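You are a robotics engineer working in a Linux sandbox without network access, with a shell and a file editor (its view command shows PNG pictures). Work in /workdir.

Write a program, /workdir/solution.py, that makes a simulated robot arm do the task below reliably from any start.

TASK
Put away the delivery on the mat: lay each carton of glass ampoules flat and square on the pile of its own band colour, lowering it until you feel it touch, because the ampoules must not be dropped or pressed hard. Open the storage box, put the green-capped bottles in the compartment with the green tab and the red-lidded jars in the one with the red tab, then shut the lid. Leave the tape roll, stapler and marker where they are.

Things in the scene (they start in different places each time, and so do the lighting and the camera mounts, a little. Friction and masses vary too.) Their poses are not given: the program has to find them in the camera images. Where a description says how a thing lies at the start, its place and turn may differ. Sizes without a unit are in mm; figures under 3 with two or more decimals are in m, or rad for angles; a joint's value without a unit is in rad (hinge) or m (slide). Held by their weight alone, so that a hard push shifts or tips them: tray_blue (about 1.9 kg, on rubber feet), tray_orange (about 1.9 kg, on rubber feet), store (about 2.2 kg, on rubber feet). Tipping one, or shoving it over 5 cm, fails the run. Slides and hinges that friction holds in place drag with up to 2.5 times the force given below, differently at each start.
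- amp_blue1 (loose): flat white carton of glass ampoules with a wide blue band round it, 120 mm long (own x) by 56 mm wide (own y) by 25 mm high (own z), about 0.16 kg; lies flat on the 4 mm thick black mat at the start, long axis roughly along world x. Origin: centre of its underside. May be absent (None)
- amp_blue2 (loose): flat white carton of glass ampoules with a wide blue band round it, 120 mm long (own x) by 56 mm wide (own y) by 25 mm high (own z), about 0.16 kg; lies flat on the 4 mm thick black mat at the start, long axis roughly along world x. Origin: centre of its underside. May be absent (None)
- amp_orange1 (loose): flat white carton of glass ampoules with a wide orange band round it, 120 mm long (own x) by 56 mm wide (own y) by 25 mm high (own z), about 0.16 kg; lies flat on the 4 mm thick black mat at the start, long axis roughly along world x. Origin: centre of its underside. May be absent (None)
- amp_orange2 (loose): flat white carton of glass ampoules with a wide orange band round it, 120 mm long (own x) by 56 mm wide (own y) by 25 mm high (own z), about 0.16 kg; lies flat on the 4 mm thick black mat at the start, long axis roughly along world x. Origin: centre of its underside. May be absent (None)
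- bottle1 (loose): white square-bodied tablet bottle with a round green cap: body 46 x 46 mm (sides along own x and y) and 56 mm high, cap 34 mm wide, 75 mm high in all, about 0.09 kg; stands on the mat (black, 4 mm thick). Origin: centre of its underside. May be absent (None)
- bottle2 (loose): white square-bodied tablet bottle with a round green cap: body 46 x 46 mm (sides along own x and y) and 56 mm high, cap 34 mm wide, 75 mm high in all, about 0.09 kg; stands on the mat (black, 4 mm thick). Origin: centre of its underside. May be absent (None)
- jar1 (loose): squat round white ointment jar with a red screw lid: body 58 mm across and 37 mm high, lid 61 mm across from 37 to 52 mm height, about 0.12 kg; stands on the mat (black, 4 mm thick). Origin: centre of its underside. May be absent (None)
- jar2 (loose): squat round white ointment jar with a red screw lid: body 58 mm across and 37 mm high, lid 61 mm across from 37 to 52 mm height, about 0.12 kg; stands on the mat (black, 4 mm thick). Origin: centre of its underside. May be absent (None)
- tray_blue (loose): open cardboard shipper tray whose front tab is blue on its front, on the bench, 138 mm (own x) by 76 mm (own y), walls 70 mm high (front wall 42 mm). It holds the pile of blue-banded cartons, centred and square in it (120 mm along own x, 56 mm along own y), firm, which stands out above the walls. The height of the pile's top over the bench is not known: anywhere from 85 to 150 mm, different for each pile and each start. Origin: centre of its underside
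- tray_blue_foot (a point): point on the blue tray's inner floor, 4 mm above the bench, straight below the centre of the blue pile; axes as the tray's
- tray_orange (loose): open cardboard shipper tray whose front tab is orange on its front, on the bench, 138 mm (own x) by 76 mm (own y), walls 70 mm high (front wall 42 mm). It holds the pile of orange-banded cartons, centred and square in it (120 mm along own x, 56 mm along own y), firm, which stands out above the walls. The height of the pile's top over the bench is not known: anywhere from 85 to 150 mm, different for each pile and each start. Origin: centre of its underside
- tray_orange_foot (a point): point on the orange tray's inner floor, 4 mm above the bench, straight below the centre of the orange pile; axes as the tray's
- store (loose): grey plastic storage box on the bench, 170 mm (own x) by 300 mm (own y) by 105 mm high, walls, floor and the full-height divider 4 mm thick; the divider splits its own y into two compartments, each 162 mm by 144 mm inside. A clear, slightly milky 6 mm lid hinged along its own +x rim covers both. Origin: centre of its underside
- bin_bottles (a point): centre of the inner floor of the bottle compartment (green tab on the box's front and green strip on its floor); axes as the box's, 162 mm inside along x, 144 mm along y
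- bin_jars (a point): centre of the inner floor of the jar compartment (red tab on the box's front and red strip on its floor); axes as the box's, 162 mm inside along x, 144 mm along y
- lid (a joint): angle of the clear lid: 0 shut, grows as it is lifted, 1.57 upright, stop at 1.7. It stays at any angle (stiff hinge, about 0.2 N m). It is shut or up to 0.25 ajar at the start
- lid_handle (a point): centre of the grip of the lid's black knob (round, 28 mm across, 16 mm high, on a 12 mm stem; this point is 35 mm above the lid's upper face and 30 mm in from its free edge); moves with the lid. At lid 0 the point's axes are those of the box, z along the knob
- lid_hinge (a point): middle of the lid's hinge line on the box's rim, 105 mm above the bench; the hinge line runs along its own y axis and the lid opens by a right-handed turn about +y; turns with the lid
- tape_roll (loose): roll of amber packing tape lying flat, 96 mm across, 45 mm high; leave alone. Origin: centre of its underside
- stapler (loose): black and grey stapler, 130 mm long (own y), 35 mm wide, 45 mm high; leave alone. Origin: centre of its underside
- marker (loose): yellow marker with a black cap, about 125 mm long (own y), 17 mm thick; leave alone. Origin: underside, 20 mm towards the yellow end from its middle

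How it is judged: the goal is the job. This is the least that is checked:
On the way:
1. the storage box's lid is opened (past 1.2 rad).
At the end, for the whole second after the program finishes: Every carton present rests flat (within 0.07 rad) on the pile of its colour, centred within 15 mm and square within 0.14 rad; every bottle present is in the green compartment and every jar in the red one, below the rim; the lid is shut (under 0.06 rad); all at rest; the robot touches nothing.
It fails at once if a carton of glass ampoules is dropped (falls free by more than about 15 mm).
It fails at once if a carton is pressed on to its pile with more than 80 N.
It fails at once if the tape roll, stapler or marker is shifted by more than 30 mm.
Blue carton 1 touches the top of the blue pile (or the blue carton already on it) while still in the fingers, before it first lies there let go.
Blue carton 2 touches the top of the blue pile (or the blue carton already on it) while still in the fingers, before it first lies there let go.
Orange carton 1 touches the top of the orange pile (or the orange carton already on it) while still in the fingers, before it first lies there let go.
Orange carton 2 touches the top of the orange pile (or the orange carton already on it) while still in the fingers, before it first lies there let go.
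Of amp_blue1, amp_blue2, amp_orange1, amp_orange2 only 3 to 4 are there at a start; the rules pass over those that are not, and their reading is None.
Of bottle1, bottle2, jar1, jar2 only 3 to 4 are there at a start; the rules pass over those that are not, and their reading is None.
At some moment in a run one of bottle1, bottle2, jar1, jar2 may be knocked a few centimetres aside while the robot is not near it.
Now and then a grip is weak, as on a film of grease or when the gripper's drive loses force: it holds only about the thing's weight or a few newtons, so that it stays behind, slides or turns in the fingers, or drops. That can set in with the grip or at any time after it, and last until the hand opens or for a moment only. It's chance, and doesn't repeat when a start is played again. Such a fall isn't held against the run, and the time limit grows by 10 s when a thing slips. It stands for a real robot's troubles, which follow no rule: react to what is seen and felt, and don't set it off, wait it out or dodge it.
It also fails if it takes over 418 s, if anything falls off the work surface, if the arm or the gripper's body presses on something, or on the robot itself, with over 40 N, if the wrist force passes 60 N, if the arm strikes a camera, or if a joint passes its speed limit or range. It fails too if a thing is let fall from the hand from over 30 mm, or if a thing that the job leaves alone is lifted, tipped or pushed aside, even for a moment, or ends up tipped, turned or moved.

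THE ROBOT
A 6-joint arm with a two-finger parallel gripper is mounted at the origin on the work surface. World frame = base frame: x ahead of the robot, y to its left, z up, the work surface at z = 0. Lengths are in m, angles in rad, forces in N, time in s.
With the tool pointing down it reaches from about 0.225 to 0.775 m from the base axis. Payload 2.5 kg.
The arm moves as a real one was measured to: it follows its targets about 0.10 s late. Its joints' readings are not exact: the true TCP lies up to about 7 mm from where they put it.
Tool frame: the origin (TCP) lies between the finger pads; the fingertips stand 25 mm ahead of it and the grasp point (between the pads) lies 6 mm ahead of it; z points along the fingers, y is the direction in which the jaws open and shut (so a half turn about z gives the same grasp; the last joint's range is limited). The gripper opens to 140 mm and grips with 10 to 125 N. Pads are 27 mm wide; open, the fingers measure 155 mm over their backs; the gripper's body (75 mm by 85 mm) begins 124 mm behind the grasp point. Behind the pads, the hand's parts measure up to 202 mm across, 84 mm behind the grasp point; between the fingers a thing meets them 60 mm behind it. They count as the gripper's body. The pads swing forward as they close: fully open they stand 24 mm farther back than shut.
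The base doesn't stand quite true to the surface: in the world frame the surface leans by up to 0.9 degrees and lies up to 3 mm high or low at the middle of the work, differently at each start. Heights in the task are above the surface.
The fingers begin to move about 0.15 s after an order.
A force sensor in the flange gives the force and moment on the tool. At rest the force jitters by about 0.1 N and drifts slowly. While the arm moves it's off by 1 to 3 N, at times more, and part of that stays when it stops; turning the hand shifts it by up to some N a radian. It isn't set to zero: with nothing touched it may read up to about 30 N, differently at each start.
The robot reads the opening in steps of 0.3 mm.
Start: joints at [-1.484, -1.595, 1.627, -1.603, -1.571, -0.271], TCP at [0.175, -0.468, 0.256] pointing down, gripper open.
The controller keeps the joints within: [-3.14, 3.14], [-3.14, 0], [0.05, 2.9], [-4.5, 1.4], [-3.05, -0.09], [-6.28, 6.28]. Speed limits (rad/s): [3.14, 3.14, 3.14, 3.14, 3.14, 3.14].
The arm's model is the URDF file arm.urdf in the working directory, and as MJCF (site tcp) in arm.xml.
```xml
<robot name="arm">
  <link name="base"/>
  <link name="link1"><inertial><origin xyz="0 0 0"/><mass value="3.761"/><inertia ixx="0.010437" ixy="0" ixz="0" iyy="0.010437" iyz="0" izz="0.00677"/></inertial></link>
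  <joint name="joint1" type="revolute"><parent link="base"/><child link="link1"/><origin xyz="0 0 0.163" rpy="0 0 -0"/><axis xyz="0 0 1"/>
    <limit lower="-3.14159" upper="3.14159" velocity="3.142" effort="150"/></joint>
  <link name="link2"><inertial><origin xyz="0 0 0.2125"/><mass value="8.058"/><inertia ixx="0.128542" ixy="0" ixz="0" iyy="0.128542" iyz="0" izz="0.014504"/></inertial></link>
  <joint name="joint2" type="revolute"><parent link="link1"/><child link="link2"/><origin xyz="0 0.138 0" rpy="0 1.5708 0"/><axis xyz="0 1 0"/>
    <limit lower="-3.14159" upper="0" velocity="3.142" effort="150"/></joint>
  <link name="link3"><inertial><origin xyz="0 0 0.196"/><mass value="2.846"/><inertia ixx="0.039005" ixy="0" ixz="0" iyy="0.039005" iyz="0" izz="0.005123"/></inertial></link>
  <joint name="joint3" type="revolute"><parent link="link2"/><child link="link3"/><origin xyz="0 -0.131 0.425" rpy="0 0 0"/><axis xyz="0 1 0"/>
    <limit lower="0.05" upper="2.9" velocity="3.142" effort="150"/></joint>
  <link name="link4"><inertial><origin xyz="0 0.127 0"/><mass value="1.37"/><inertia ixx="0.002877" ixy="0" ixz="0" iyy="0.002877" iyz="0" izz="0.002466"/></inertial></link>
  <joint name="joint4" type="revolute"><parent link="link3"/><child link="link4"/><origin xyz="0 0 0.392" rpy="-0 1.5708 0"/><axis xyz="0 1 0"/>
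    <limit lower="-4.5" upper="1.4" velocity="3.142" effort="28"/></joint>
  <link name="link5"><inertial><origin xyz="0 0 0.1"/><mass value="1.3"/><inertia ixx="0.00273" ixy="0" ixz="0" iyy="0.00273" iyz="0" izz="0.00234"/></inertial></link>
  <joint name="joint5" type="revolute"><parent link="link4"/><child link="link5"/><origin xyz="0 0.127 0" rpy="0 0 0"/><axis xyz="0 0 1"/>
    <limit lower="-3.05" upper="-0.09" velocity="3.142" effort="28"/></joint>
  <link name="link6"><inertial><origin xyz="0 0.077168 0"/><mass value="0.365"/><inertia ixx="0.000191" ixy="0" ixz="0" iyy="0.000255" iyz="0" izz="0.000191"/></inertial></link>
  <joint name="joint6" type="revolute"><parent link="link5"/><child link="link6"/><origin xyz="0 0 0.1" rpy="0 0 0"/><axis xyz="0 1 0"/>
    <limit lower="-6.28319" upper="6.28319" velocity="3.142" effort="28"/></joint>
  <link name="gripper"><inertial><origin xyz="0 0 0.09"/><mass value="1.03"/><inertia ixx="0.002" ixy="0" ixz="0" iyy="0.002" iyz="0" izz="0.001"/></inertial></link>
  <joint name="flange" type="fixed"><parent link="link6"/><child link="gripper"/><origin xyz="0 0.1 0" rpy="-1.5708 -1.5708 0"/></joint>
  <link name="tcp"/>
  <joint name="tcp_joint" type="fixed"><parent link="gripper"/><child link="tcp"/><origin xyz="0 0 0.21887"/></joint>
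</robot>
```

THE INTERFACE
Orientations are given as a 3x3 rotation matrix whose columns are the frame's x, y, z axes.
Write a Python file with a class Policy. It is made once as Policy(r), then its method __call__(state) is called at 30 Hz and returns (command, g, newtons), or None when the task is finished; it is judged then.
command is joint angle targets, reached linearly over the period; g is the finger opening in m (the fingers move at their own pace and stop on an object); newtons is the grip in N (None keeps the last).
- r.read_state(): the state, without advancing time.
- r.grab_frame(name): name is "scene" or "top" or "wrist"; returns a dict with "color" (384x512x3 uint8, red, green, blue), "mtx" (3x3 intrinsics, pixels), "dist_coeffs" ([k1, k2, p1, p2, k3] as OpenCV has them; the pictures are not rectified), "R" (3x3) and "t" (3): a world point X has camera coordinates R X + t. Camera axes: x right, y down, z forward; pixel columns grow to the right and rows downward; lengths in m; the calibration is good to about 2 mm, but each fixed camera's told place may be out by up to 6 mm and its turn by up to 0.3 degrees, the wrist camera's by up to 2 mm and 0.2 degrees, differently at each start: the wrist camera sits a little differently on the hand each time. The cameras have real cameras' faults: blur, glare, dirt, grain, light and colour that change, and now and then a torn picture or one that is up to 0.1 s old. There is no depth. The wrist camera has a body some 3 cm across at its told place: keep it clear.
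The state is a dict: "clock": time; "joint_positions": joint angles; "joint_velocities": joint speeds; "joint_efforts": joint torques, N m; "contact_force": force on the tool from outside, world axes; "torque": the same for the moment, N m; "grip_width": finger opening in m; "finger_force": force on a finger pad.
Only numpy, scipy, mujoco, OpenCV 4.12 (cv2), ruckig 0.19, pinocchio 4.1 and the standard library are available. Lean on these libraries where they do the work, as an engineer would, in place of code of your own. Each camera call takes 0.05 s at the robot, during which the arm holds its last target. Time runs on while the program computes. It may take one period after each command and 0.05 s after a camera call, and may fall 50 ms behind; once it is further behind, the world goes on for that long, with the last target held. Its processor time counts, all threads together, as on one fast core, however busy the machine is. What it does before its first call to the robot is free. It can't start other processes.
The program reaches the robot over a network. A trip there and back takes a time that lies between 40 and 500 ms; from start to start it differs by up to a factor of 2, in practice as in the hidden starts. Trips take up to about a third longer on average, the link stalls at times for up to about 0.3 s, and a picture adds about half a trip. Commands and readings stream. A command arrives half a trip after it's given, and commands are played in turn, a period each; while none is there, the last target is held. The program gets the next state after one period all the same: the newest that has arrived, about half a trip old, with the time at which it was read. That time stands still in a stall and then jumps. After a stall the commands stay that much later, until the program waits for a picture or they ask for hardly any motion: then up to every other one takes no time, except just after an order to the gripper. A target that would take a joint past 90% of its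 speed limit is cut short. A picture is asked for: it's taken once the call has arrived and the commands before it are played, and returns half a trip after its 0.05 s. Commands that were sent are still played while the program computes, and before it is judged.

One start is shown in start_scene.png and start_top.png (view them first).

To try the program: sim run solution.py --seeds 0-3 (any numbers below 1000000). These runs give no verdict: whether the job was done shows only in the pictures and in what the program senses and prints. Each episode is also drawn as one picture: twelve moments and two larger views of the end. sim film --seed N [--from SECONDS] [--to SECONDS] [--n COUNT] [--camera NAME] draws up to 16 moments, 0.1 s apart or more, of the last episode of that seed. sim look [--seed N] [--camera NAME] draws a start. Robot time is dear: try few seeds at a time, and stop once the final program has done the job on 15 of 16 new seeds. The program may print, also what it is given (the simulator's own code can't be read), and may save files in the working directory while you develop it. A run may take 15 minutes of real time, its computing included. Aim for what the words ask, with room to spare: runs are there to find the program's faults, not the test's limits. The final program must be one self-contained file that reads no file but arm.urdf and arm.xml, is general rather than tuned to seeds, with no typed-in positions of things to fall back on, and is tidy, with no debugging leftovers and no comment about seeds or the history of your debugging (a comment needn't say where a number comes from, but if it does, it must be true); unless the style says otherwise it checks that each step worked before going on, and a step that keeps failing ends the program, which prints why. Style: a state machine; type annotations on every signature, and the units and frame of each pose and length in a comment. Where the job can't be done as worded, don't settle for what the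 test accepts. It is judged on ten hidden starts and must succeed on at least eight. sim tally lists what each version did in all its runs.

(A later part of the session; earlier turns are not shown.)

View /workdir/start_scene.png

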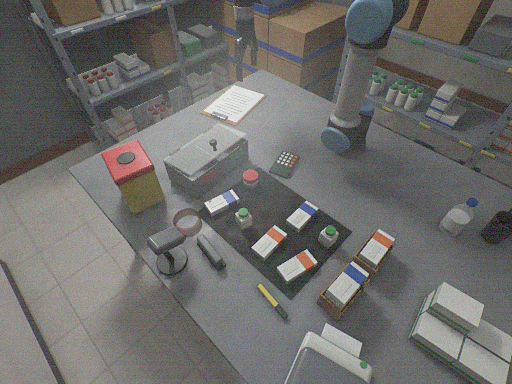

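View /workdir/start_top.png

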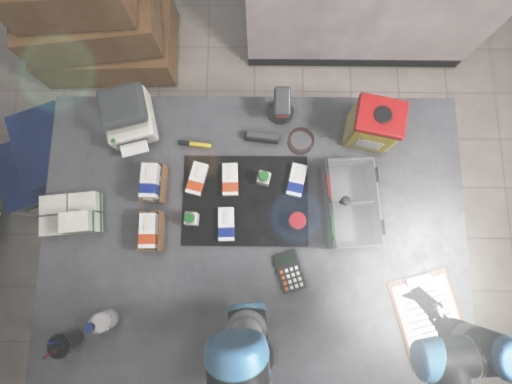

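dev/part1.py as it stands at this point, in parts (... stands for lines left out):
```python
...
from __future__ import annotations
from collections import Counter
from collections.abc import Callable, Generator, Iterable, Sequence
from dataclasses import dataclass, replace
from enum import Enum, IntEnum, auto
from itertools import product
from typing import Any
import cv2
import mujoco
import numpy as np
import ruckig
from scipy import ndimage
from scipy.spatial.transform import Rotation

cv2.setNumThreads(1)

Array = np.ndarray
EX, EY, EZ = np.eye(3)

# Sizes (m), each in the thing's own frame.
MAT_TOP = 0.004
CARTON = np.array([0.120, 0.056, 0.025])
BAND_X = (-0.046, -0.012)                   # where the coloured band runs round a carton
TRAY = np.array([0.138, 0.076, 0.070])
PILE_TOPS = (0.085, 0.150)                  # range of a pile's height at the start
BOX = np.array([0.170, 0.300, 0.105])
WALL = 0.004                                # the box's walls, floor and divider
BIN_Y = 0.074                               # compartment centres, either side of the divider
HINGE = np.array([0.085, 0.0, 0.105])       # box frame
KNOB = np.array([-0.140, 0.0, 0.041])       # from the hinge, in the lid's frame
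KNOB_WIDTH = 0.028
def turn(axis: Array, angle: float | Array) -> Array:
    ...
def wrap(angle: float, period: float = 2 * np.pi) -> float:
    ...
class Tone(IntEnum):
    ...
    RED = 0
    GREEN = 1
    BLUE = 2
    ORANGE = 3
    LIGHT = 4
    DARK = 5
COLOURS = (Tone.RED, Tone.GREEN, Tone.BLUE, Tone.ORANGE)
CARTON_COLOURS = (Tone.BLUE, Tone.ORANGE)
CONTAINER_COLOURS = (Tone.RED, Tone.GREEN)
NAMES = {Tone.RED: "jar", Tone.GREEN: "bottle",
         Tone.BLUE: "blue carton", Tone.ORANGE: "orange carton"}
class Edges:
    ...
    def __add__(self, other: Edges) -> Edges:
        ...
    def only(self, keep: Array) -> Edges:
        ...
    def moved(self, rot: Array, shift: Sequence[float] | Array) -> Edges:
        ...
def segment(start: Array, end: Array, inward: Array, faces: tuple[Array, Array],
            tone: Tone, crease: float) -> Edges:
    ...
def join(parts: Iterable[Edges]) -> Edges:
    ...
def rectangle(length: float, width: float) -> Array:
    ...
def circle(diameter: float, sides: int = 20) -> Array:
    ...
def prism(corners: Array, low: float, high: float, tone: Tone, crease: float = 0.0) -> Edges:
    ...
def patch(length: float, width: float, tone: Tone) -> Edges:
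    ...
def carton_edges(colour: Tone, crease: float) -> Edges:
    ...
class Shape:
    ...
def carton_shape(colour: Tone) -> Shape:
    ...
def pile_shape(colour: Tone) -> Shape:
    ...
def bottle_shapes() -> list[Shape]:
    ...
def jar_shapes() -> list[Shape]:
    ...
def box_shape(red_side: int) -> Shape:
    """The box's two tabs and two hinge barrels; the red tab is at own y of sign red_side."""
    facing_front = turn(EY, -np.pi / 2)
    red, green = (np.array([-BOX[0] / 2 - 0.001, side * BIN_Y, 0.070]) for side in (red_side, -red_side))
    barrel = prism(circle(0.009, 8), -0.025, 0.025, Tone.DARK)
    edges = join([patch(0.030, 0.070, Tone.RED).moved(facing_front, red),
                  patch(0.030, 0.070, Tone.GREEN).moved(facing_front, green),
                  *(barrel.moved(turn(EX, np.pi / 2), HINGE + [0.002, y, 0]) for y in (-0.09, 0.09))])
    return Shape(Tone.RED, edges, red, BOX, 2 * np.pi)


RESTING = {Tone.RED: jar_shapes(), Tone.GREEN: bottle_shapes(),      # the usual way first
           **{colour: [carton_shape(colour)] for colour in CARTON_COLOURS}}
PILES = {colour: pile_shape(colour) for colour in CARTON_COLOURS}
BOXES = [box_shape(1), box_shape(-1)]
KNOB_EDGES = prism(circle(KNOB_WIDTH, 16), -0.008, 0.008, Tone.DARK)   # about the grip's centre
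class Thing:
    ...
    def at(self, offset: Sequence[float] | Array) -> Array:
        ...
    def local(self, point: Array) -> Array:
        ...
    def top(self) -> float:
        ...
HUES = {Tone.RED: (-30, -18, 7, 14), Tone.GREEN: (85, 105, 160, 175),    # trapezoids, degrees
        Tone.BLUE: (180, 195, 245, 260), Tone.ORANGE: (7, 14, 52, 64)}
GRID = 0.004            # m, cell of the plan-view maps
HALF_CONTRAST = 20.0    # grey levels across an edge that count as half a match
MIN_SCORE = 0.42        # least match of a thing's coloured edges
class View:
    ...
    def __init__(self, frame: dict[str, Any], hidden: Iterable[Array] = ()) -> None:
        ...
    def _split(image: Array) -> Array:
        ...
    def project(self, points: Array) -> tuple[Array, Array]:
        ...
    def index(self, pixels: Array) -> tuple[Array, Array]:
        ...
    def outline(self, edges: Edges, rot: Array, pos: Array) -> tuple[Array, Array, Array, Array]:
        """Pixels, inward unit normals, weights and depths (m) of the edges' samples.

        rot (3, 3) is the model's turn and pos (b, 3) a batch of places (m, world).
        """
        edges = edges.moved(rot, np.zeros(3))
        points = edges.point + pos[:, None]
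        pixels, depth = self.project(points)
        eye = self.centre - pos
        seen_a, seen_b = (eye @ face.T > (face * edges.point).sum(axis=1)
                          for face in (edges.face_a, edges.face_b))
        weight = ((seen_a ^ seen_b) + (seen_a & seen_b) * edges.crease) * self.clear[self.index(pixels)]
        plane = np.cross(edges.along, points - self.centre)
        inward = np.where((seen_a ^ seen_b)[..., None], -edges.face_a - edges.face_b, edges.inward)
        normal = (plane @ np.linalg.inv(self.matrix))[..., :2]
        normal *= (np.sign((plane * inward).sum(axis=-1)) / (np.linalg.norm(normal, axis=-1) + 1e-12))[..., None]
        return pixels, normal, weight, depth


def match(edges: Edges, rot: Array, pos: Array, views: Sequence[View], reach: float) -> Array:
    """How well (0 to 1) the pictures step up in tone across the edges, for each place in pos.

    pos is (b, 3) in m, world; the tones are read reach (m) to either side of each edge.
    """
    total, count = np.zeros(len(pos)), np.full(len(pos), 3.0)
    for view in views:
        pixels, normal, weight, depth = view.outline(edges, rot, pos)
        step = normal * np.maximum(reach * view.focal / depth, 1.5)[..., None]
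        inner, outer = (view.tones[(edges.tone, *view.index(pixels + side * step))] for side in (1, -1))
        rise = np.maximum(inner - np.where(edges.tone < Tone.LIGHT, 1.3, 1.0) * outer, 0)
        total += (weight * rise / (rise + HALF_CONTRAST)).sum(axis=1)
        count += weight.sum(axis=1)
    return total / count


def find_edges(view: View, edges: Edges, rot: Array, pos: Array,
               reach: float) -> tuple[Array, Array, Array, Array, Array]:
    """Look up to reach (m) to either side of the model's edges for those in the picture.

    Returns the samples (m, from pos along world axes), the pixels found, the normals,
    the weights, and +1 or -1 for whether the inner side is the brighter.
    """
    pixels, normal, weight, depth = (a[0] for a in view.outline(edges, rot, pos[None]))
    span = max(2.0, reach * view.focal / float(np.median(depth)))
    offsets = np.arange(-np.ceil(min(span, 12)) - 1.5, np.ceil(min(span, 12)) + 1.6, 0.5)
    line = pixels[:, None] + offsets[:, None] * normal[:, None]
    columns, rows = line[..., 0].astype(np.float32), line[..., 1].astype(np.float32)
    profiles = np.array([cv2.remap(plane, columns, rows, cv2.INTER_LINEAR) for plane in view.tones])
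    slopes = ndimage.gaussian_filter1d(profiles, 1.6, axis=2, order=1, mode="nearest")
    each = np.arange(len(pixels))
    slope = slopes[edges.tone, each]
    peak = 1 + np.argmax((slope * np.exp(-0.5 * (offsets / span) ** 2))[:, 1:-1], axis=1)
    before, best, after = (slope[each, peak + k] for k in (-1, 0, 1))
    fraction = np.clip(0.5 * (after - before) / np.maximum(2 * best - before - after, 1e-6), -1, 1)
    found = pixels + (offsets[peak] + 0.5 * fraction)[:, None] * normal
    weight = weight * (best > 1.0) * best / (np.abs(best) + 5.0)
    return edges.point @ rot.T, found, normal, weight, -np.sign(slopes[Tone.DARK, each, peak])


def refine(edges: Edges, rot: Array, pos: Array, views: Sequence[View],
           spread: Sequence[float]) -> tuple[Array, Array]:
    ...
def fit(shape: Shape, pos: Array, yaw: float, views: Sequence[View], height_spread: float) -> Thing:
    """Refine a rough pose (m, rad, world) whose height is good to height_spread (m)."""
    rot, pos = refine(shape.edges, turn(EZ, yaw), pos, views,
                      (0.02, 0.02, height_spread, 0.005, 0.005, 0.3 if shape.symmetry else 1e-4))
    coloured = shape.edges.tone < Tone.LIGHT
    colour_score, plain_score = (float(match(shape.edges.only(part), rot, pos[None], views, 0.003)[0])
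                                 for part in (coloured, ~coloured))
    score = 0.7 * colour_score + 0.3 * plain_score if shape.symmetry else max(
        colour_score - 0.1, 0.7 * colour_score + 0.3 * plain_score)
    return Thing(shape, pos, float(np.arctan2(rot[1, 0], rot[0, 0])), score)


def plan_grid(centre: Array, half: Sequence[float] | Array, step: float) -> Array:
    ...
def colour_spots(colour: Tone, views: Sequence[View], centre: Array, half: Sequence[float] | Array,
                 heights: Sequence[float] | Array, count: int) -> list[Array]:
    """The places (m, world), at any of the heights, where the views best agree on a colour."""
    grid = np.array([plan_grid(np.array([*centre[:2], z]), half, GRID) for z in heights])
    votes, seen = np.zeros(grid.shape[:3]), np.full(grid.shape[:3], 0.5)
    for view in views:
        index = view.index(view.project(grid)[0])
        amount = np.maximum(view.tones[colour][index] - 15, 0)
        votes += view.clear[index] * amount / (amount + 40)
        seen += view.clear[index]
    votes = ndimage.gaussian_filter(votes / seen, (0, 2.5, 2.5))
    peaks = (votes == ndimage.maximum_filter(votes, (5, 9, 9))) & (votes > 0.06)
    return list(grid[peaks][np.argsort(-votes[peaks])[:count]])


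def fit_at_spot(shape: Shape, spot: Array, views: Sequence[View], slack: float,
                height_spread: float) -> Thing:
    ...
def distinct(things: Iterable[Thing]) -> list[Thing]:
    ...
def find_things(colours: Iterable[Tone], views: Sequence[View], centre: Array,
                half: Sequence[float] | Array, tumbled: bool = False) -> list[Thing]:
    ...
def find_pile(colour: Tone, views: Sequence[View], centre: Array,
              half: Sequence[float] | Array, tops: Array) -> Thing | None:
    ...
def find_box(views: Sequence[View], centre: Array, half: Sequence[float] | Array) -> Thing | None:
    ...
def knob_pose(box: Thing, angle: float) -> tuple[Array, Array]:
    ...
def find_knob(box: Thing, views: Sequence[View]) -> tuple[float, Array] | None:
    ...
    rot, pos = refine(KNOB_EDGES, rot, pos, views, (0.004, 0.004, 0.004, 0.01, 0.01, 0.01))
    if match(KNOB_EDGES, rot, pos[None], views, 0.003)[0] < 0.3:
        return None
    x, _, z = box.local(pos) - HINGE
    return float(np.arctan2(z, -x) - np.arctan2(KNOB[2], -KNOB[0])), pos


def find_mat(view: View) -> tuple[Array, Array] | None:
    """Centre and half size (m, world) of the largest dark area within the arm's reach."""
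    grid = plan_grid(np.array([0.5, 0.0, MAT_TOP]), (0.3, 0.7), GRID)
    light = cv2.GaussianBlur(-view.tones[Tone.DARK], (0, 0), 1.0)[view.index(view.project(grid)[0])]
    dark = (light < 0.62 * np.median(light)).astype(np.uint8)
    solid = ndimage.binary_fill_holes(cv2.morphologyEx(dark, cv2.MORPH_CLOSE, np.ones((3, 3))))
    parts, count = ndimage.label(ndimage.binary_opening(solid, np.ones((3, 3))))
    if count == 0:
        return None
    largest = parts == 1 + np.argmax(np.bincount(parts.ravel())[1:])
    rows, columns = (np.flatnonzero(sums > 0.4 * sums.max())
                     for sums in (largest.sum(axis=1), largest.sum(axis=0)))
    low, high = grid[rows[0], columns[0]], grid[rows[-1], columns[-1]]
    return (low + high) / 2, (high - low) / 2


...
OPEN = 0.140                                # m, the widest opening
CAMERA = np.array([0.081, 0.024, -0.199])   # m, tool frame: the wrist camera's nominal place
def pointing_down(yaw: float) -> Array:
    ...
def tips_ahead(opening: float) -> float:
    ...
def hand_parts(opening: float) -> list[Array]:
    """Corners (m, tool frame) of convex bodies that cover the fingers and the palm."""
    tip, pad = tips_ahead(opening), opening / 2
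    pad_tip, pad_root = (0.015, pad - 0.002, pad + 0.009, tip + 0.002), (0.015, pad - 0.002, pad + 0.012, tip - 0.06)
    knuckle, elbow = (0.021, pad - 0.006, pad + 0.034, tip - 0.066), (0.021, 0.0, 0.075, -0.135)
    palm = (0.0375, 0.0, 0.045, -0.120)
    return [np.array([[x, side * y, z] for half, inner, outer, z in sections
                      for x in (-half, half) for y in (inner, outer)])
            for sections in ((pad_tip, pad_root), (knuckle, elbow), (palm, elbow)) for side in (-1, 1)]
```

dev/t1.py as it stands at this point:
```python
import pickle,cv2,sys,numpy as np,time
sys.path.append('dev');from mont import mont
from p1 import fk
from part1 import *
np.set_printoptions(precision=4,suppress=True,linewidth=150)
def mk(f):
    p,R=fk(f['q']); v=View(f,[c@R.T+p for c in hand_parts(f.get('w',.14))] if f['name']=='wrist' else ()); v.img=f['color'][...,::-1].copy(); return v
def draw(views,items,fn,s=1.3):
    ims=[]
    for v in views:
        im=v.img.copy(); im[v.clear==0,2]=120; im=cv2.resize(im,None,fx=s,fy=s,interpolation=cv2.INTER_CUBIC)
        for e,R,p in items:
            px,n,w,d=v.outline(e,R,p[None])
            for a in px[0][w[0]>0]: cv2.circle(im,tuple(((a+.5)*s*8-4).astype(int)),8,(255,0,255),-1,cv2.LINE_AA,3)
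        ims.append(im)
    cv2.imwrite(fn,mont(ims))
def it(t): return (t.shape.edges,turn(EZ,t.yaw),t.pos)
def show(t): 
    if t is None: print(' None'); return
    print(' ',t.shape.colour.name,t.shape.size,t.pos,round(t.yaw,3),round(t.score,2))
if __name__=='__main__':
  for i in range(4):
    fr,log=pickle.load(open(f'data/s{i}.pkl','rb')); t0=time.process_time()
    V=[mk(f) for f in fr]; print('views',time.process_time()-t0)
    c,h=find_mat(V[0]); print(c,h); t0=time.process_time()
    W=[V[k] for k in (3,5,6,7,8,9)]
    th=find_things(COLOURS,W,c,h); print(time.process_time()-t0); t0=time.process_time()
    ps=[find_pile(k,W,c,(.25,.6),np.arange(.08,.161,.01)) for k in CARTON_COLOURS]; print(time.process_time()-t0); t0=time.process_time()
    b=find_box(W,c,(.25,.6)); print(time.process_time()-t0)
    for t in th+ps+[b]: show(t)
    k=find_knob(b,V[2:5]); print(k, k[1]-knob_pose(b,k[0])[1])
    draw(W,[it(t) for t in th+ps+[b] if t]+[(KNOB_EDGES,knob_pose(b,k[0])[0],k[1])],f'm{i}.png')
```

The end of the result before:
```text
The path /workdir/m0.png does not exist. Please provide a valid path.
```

```bash
cd /workdir; cat > dev/a3.py <<'E'
from t1 import *
for i in (1,2,3):
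    fr,log=pickle.load(open(f'data/s{i}.pkl','rb')); print(find_mat(mk(fr[0])))
for i in range(4):
    fr,log=pickle.load(open(f'data/s{i}.pkl','rb'))
    h=cv2.cvtColor(np.vstack([cv2.medianBlur(f['color'],3) for f in fr[5:]]).astype('f4'),cv2.COLOR_RGB2HSV)
    m=(h[...,1]*h[...,2]>110); H=h[...,0][m]; H[H>300]-=360
    print(np.histogram(H,np.arange(-12,60,3))[0])
E
python dev/a3.py
```

```text
(array([0.542, 0.028, 0.004]), array([0.162, 0.224, 0.   ]))
(array([0.56 , 0.032, 0.004]), array([0.148, 0.224, 0.   ]))
(array([ 0.54 , -0.006,  0.004]), array([0.164, 0.19 , 0.   ]))
[  35   54  114  603 2150  212   34   37   33   54  116  252  225  288  273  262  245  140  106   57   60  173   62]
[   7   19   72  980 9036  171   57   49  229 2369  877   36    6    0    0    0    0   22  367   62    0    0    0]
[   2   17   35 3246 1744   10    0    3   46  504 1669  639  824  179  597    0    5  155  293    5    0    0    0]
[  43  478 9747  606    9    0    0    0    0    0   27 2072 3202  895    5    0    0    0    0    0    0    0    0]
```

```bash
cd /workdir; python - <<'E'
s=open('dev/part1.py').read()
a=s.index('def find_mat'); b=s.index('# ----',a)
s=s[:a]+'''def find_mat(view: View) -> Array | None:
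    """Centre (m, world) of the mat's upper face, looked for in front of the arm."""
    edges = patch(*MAT[:2], Tone.DARK)
    edges = edges.only(np.arange(len(edges.tone)) % 3 == 0)
    places = plan_grid(np.array([0.5, 0.0, MAT[2]]), (0.2, 0.35), 0.01).reshape(-1, 3)
    scores = match(edges, np.eye(3), places, [view], 0.012)
    return places[scores.argmax()] if scores.max() > MIN_SCORE else None


'''+s[b:]
s=s.replace("MAT_TOP = 0.004\n","MAT = np.array([0.32, 0.45, 0.004])\n")
open('dev/part1.py','w').write(s)
s=open('dev/t1.py').read()
s=s.replace("c,h=find_mat(V[0])","c,h=find_mat(V[0]),MAT/2")
open('dev/t1.py','w').write(s)
E
OMP_NUM_THREADS=1 python dev/t1.py
```

```text
views 0.23315722900000002
[0.55  0.03  0.004] [0.16  0.225 0.002]
0.67254462
1.3128453900000001
2.1050203589999996
  GREEN [0.046 0.046 0.075] [0.6245 0.0843 0.0096] 0.558 0.59
  GREEN [0.046 0.046 0.075] [ 0.6111 -0.1489  0.0073] 0.421 0.59
  BLUE [0.12  0.056 0.025] [0.6187 0.2112 0.01  ] 0.144 0.57
  BLUE [0.12  0.056 0.025] [ 0.6137 -0.0245  0.0086] -0.034 0.54
  ORANGE [0.12  0.056 0.025] [0.457  0.0946 0.0076] 0.212 0.47
  BLUE [0.12  0.056 0.025] [0.6047 0.3571 0.132 ] -0.021 0.67
 None
 None
Traceback (most recent call last):
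  File "/workdir/dev/t1.py", line 31, in <module>
    k=find_knob(b,V[2:5]); print(k, k[1]-knob_pose(b,k[0])[1])
  File "/workdir/dev/part1.py", line 477, in find_knob
    poses = [knob_pose(box, angle) for angle in np.arange(-0.03, 1.75, 0.03)]
             ~~~~~~~~~^^^^^^^^^^^^
  File "/workdir/dev/part1.py", line 472, in knob_pose
    return turn(EZ, box.yaw) @ turn(EY, angle), box.at(HINGE + turn(EY, angle) @ KNOB)
                    ^^^^^^^
AttributeError: 'NoneType' object has no attribute 'yaw'
```

```bash
cd /workdir; sed -i 's/^from part1 import \*/from part1 import *\nimport part1; part1.MIN_SCORE=0.2/' dev/t1.py; sed -i 's/k=find_knob(b,V\[2:5\]);/k=find_knob(b,V[2:5]) or (0,np.zeros(3));/' dev/t1.py;  OMP_NUM_THREADS=1 python dev/t1.py
```

View /workdir/m0.png

```text
views 0.21409192
[0.55  0.03  0.004] [0.16  0.225 0.002]
0.70626158
1.425949989
2.3766060099999997
  GREEN [0.046 0.046 0.075] [0.6245 0.0843 0.0096] 0.558 0.59
  GREEN [0.046 0.046 0.075] [ 0.6111 -0.1489  0.0073] 0.421 0.59
  BLUE [0.12  0.056 0.025] [0.6187 0.2112 0.01  ] 0.144 0.57
  BLUE [0.12  0.056 0.025] [ 0.6137 -0.0245  0.0086] -0.034 0.54
  ORANGE [0.12  0.056 0.025] [0.457  0.0946 0.0076] 0.212 0.47
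  RED [0.061 0.061 0.052] [ 0.4527  0.2112 -0.0011] 0.0 0.31
  BLUE [0.12  0.056 0.025] [0.6047 0.3571 0.132 ] -0.021 0.67
  ORANGE [0.12  0.056 0.025] [0.4264 0.3487 0.0911] -0.058 0.31
  RED [0.17  0.3   0.105] [ 0.4835 -0.3637 -0.0052] -1.543 0.33
(0.17892753873976913, array([ 0.485 , -0.3082,  0.17  ])) [0.0028 0.01   0.005 ]
views 0.1792201699999998
[0.54  0.03  0.004] [0.16  0.225 0.002]
0.7573346089999999
1.1256730700000004
1.323131889999999
  GREEN [0.046 0.046 0.075] [ 0.6182 -0.1507  0.0052] 1.02 0.69
  ORANGE [0.12  0.056 0.025] [0.4697 0.1965 0.0049] 0.269 0.65
  RED [0.061 0.061 0.052] [ 0.6102 -0.0521  0.0053] -0.0 0.62
  BLUE [0.12  0.056 0.025] [ 0.4847 -0.0336  0.0042] -0.357 0.6
  RED [0.061 0.061 0.052] [0.5003 0.0541 0.0047] 0.0 0.6
  BLUE [0.12  0.056 0.025] [ 0.4907 -0.1313  0.0035] -0.194 0.59
  GREEN [0.046 0.046 0.075] [0.5595 0.1173 0.0064] 1.055 0.56
  BLUE [0.12  0.056 0.025] [0.4935 0.4244 0.1303] -0.059 0.79
  ORANGE [0.12  0.056 0.025] [0.2496 0.3821 0.068 ] 3.062 0.64
  RED [0.17  0.3   0.105] [ 0.4645 -0.4     0.008 ] -1.615 0.64
(0.1757073555660193, array([ 0.4684, -0.362 ,  0.1741])) [ 0.0019 -0.0077 -0.0038]
views 0.14148941000000015
[0.55  0.03  0.004] [0.16  0.225 0.002]
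0.5334015589999996
1.2585175500000005
0.9091174500000001
  BLUE [0.12  0.056 0.025] [ 0.4504 -0.036   0.0045] 0.084 0.64
  BLUE [0.12  0.056 0.025] [ 0.6155 -0.0114  0.0047] 0.189 0.64
  RED [0.061 0.061 0.052] [ 0.5984 -0.1078  0.0079] -0.0 0.6
  ORANGE [0.12  0.056 0.025] [ 0.478  -0.1212  0.006 ] 0.08 0.6
  ORANGE [0.12  0.056 0.025] [0.4645 0.0683 0.0047] -0.249 0.57
  GREEN [0.046 0.046 0.075] [0.5438 0.1648 0.0051] 0.4 0.55
  GREEN [0.046 0.046 0.075] [0.6736 0.1799 0.007 ] 0.396 0.49
  BLUE [0.12  0.056 0.025] [0.6225 0.3425 0.1016] 0.096 0.64
  ORANGE [0.12  0.056 0.025] [0.4221 0.3728 0.0739] -0.006 0.52
  RED [0.17  0.3   0.105] [ 0.393  -0.351   0.0095] -1.516 0.56
(-0.00975718345181431, array([ 0.3937, -0.2964,  0.1539])) [ 0.0038 -0.0008 -0.0003]
views 0.1591802900000001
[0.54  0.03  0.004] [0.16  0.225 0.002]
0.6333139499999998
1.3147791489999996
1.2917719000000005
  GREEN [0.046 0.046 0.075] [ 0.6358 -0.1495  0.0084] 1.025 0.71
  RED [0.061 0.061 0.052] [0.4588 0.2115 0.0085] 0.0 0.69
  RED [0.061 0.061 0.052] [ 0.4575 -0.0243  0.0065] 0.0 0.66
  ORANGE [0.12  0.056 0.025] [0.4699 0.0906 0.0067] 0.021 0.65
  BLUE [0.12  0.056 0.025] [ 0.4645 -0.1451  0.0048] 0.143 0.64
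  BLUE [0.12  0.056 0.025] [0.6133 0.0898 0.0088] -0.143 0.64
  GREEN [0.046 0.046 0.075] [ 0.6171 -0.0384  0.0076] 0.598 0.62
  ORANGE [0.12  0.056 0.025] [0.6268 0.2104 0.0112] -0.109 0.6
  BLUE [0.12  0.056 0.025] [0.5835 0.3572 0.0947] 0.058 0.71
  ORANGE [0.12  0.056 0.025] [0.4134 0.3739 0.091 ] 0.088 0.57
  RED [0.17  0.3   0.105] [ 0.4787 -0.3489  0.0054] -1.674 0.58
(0.1788615677892304, array([ 0.484 , -0.3059,  0.1746])) [ 0.0006 -0.0022 -0.0011]
```

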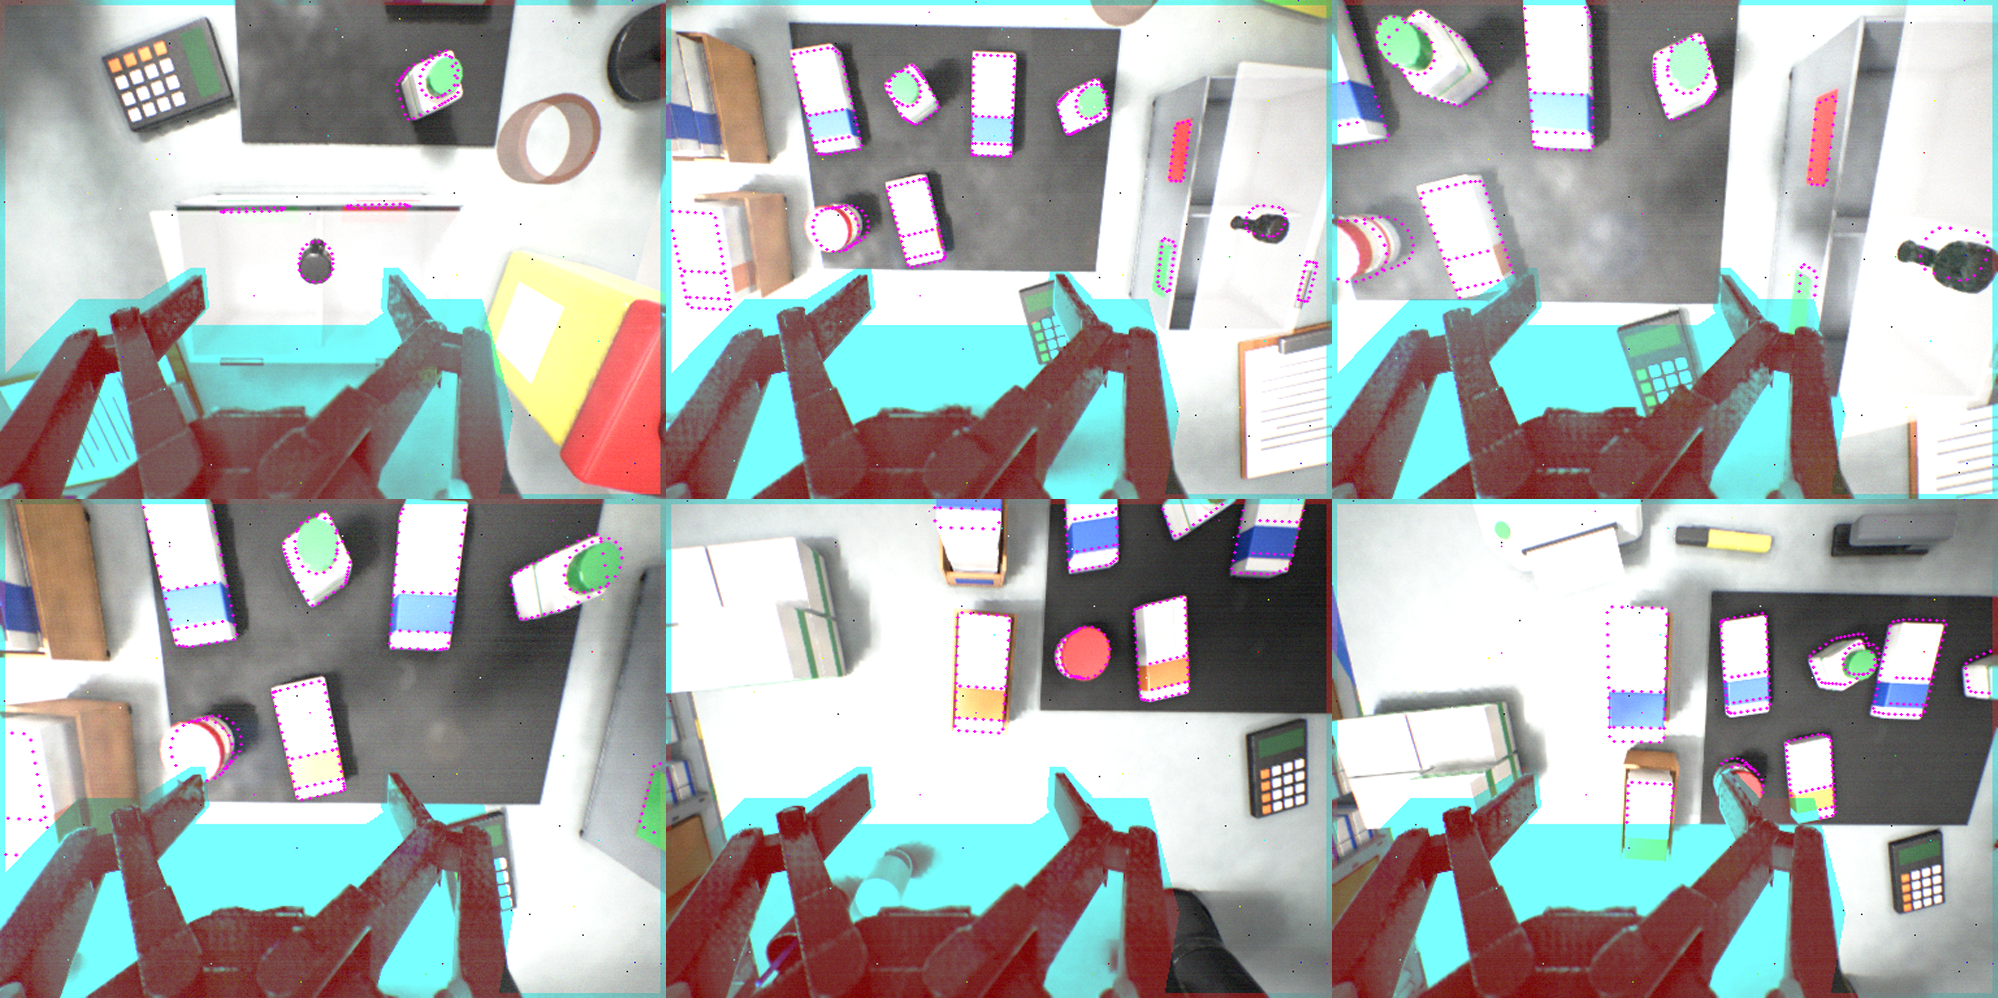

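```bash
cd /workdir; python - <<'E'
s=open('dev/part1.py').read()
def rep(a,b):
    global s
    assert s.count(a)==1,a
    s=s.replace(a,b)
rep("""        weight = ((seen_a ^ seen_b) + (seen_a & seen_b) * edges.crease) * self.clear[self.index(pixels)]
""","""        weight = (seen_a ^ seen_b) + (seen_a & seen_b) * edges.crease
""")
rep("""    pos is (b, 3) in m, world; the tones are read reach (m) to either side of each edge.
    \"\"\"
    total, count = np.zeros(len(pos)), np.full(len(pos), 3.0)
""","""    pos is (b, 3) in m, world; the tones are read reach (m) to either side of each edge.
    Only the best two views count, because glare can wipe out a colour in the others.
    \"\"\"
    scores = []
""")
rep("""        total += (weight * rise / (rise + HALF_CONTRAST)).sum(axis=1)
        count += weight.sum(axis=1)
    return total / count
""","""        matched = view.clear[view.index(pixels)] * rise / (rise + HALF_CONTRAST)
        scores.append((weight * matched).sum(axis=1) / (weight.sum(axis=1) + 1))
    return np.sort(scores, axis=0)[-2:].mean(axis=0)
""")
rep("""    slope = slopes[edges.tone, each]
""","""    slope = slopes[edges.tone, each]
    washed_out = (edges.tone < Tone.LIGHT) & (slope.max(axis=1) < 2.0)
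    slope[washed_out] = 0.1 * slopes[Tone.LIGHT, washed_out]
""")
rep("weight = weight * (best > 1.0) * best","weight = weight * view.clear[view.index(found)] * (best > 1.0) * best")
rep("""    votes, seen = np.zeros(grid.shape[:3]), np.full(grid.shape[:3], 0.5)
""","""    votes = []
""")
rep("""        votes += view.clear[index] * amount / (amount + 40)
        seen += view.clear[index]
    votes = ndimage.gaussian_filter(votes / seen, (0, 2.5, 2.5))
    peaks = (votes == ndimage.maximum_filter(votes, (5, 9, 9))) & (votes > 0.06)
    return list(grid[peaks][np.argsort(-votes[peaks])[:count]])
""","""        votes.append(view.clear[index] * amount / (amount + 40))
    agreed = ndimage.gaussian_filter(np.sort(votes, axis=0)[-3:].mean(axis=0), (0, 2.5, 2.5))
    peaks = (agreed == ndimage.maximum_filter(agreed, (5, 9, 9))) & (agreed > 0.06)
    return list(grid[peaks][np.argsort(-agreed[peaks])[:count]])
""")
rep("""    score = 0.7 * colour_score + 0.3 * plain_score if shape.symmetry else max(
        colour_score - 0.1, 0.7 * colour_score + 0.3 * plain_score)
    return Thing(shape, pos, float(np.arctan2(rot[1, 0], rot[0, 0])), score)""",
"""    return Thing(shape, pos, float(np.arctan2(rot[1, 0], rot[0, 0])),
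                 0.65 * colour_score + 0.35 * plain_score)""")
a=s.index("    pad_tip, pad_root =")
s=s[:a]+'''    # Cross-sections: half thickness in x, inner and outer y, z.
    pad_tip = (0.015, pad - 0.002, pad + 0.009, tip + 0.002)
    pad_root = (0.015, pad - 0.002, pad + 0.012, tip - 0.060)
    knuckle = (0.021, pad - 0.004, pad + 0.034, tip - 0.066)
    elbow = (0.021, 0.0, 0.075, -0.140)
    palm = (0.034, 0.0, 0.040, -0.140)
    body = (0.034, 0.0, 0.040, -0.180)
    return [np.array([[x, side * y, z] for half, inner, outer, z in sections
                      for x in (-half, half) for y in (inner, outer)])
            for sections in ((pad_tip, pad_root), (knuckle, elbow), (palm, body)) for side in (-1, 1)]
'''
rep('''    """The box's two tabs and two hinge barrels; the red tab is at own y of sign red_side."""''',
'''    """The box's tabs, floor strips and hinge barrels; red is at own y of sign red_side."""''')
rep("""    edges = join([patch(0.030""","""    strips = join(patch(0.020, 0.090, colour).moved(np.eye(3), [-0.060, side * BIN_Y, WALL])
                  for colour, side in ((Tone.RED, red_side), (Tone.GREEN, -red_side)))
    over_wall = np.tile([1.0, 0.0, 0.1], (len(strips.tone), 1))     # the front wall hides them
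    strips = replace(strips, face_a=over_wall, face_b=over_wall, crease=0.5 * strips.crease)
    edges = join([strips, patch(0.030""")
open('dev/part1.py','w').write(s)
E
OMP_NUM_THREADS=1 python dev/t1.py
```

View /workdir/m3.png

```text
views 0.19279421000000002
[0.55  0.03  0.004] [0.16  0.225 0.002]
0.72030267
1.24048885
1.5526195189999998
  GREEN [0.046 0.046 0.075] [0.6246 0.0843 0.0096] 0.559 0.76
  GREEN [0.046 0.046 0.075] [ 0.611  -0.1488  0.0076] 0.419 0.75
  BLUE [0.12  0.056 0.025] [ 0.6134 -0.0245  0.008 ] -0.031 0.7
  ORANGE [0.12  0.056 0.025] [0.457  0.0946 0.0076] 0.212 0.7
  BLUE [0.12  0.056 0.025] [0.6174 0.2112 0.0101] 0.139 0.68
  RED [0.061 0.061 0.052] [ 0.4529  0.2112 -0.0017] 0.0 0.46
  BLUE [0.12  0.056 0.025] [0.6144 0.2297 0.0592] 0.123 0.31
  ORANGE [0.12  0.056 0.025] [0.4212 0.3469 0.0453] -0.078 0.39
  RED [0.17  0.3   0.105] [ 0.6299 -0.3635 -0.0091] -1.576 0.26
(0, array([0., 0., 0.])) [-0.6301  0.3085 -0.1369]
views 0.1530835899999996
[0.54  0.03  0.004] [0.16  0.225 0.002]
0.7840415399999996
1.0117417699999995
1.4942385289999995
  BLUE [0.12  0.056 0.025] [ 0.4851 -0.0337  0.0041] -0.359 0.86
  BLUE [0.12  0.056 0.025] [ 0.4907 -0.1313  0.0034] -0.195 0.86
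  GREEN [0.046 0.046 0.075] [ 0.6182 -0.1507  0.0052] 1.02 0.81
  RED [0.061 0.061 0.052] [ 0.6102 -0.0521  0.0052] -0.0 0.81
  GREEN [0.046 0.046 0.075] [0.5596 0.1173 0.0062] 1.068 0.8
  RED [0.061 0.061 0.052] [0.5004 0.0541 0.0048] 0.0 0.79
  ORANGE [0.12  0.056 0.025] [0.4698 0.1963 0.0047] 0.26 0.78
  BLUE [0.12  0.056 0.025] [0.4937 0.4247 0.1298] -0.061 0.82
  ORANGE [0.12  0.056 0.025] [0.344  0.3819 0.0485] -3.101 0.31
  RED [0.17  0.3   0.105] [ 0.4644 -0.4     0.008 ] -1.615 0.53
(0.15395964024523445, array([ 0.4681, -0.3616,  0.171 ])) [ 0.0016 -0.0086 -0.004 ]
views 0.12390324999999969
[0.55  0.03  0.004] [0.16  0.225 0.002]
0.6060532800000011
1.1853191499999998
1.0543877090000002
  ORANGE [0.12  0.056 0.025] [ 0.4779 -0.1212  0.006 ] 0.081 0.85
  BLUE [0.12  0.056 0.025] [ 0.6153 -0.0114  0.0046] 0.19 0.84
  ORANGE [0.12  0.056 0.025] [0.4652 0.0681 0.0051] -0.249 0.83
  BLUE [0.12  0.056 0.025] [ 0.4516 -0.0359  0.0044] 0.082 0.8
  RED [0.061 0.061 0.052] [ 0.5984 -0.1078  0.0078] -0.0 0.79
  GREEN [0.046 0.046 0.075] [0.5445 0.1652 0.0045] 0.392 0.77
  GREEN [0.046 0.046 0.075] [0.6734 0.18   0.0066] 0.397 0.5
  BLUE [0.12  0.056 0.025] [ 0.4635 -0.0361  0.0461] 0.072 0.48
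  ORANGE [0.12  0.056 0.025] [0.4218 0.3724 0.0756] -0.003 0.7
  RED [0.17  0.3   0.105] [ 0.3933 -0.3508  0.0094] -1.515 0.42
(-0.007287291550323427, array([ 0.394 , -0.2963,  0.1541])) [ 0.0038 -0.0007 -0.0003]
views 0.11582703000000016
[0.54  0.03  0.004] [0.16  0.225 0.002]
0.8480539599999997
1.0430662999999996
1.4767212489999988
  BLUE [0.12  0.056 0.025] [ 0.4645 -0.145   0.0049] 0.143 0.84
  ORANGE [0.12  0.056 0.025] [0.4699 0.0906 0.0066] 0.013 0.81
  BLUE [0.12  0.056 0.025] [0.613  0.0899 0.0088] -0.143 0.8
  RED [0.061 0.061 0.052] [ 0.4577 -0.0242  0.0067] 0.0 0.8
  GREEN [0.046 0.046 0.075] [ 0.6173 -0.0385  0.0078] 0.575 0.79
  RED [0.061 0.061 0.052] [0.4588 0.2116 0.0084] 0.0 0.76
  ORANGE [0.12  0.056 0.025] [0.6277 0.2105 0.0112] -0.111 0.76
  GREEN [0.046 0.046 0.075] [ 0.6356 -0.1495  0.0083] 1.03 0.73
  BLUE [0.12  0.056 0.025] [0.5835 0.3572 0.0946] 0.058 0.71
  ORANGE [0.12  0.056 0.025] [0.4161 0.3718 0.1057] 0.084 0.63
  RED [0.17  0.3   0.105] [ 0.4789 -0.3488  0.0053] -1.674 0.55
(0.17763486130477257, array([ 0.484 , -0.3058,  0.1743])) [ 0.0004 -0.0023 -0.0011]
```

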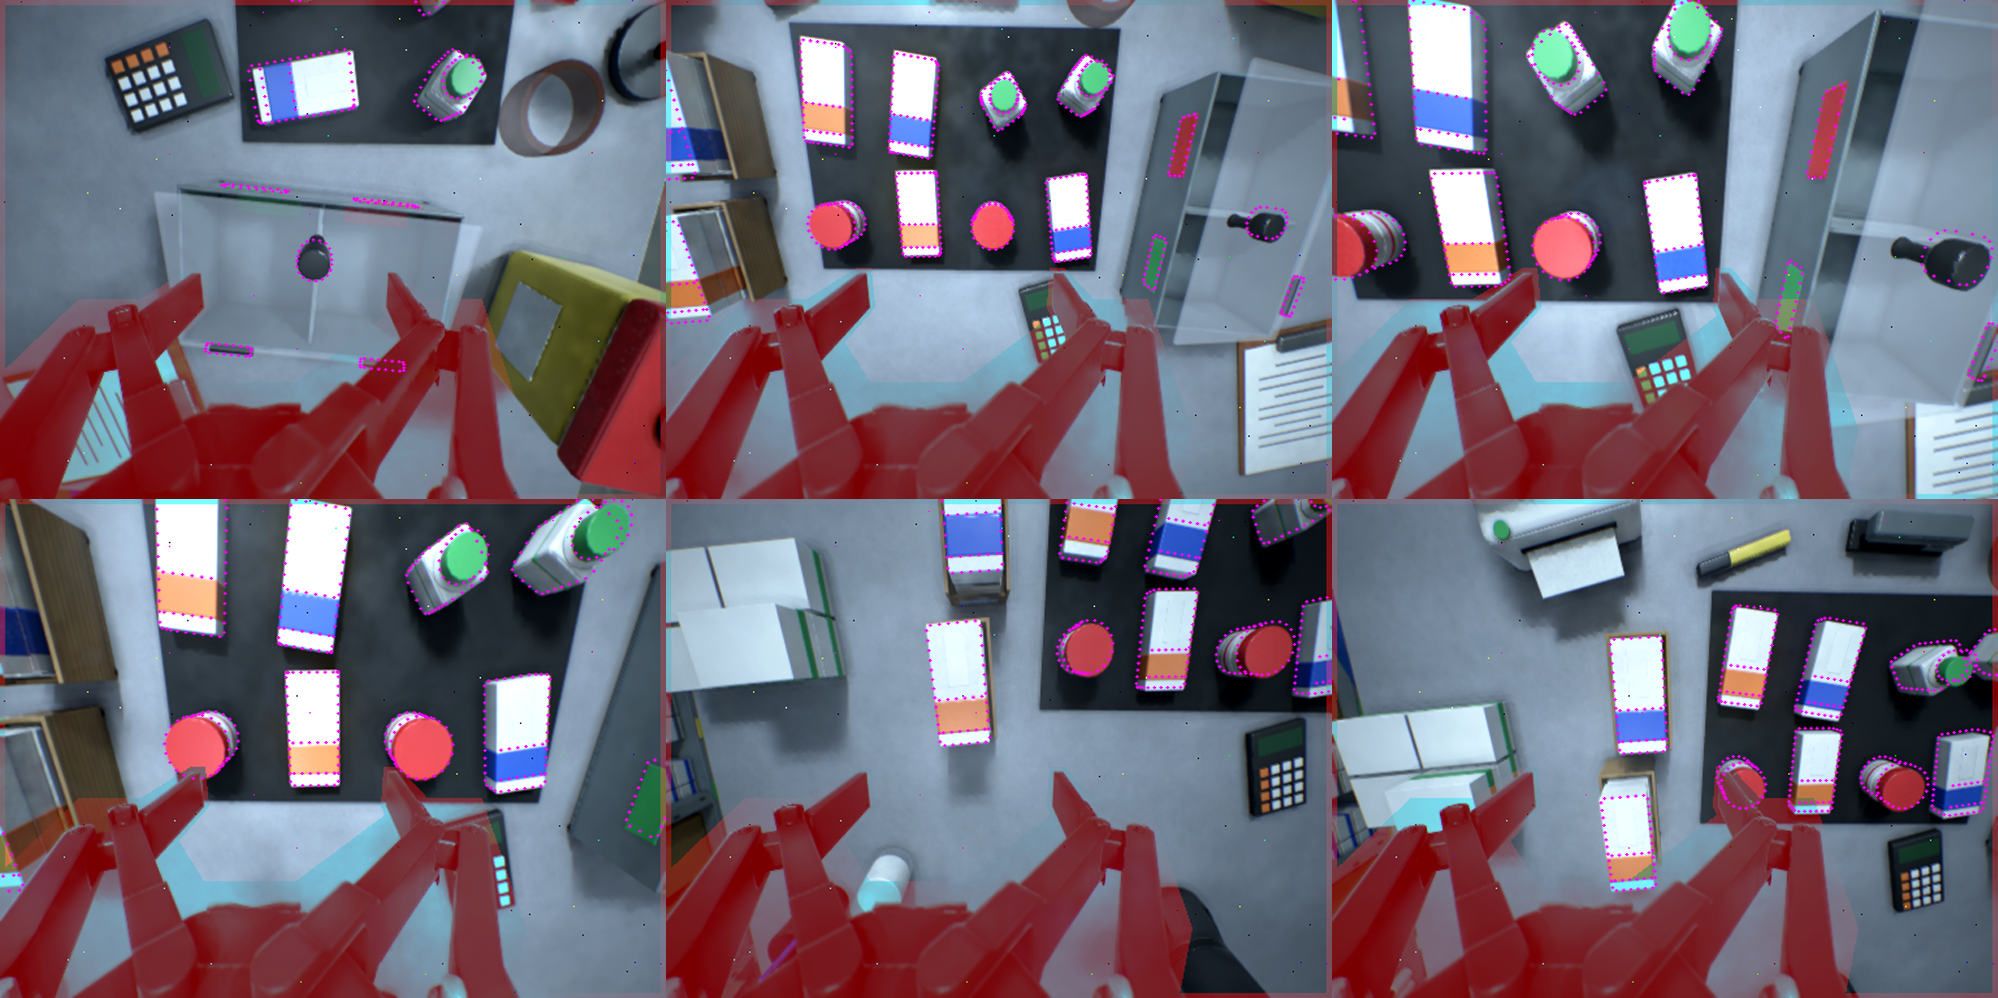

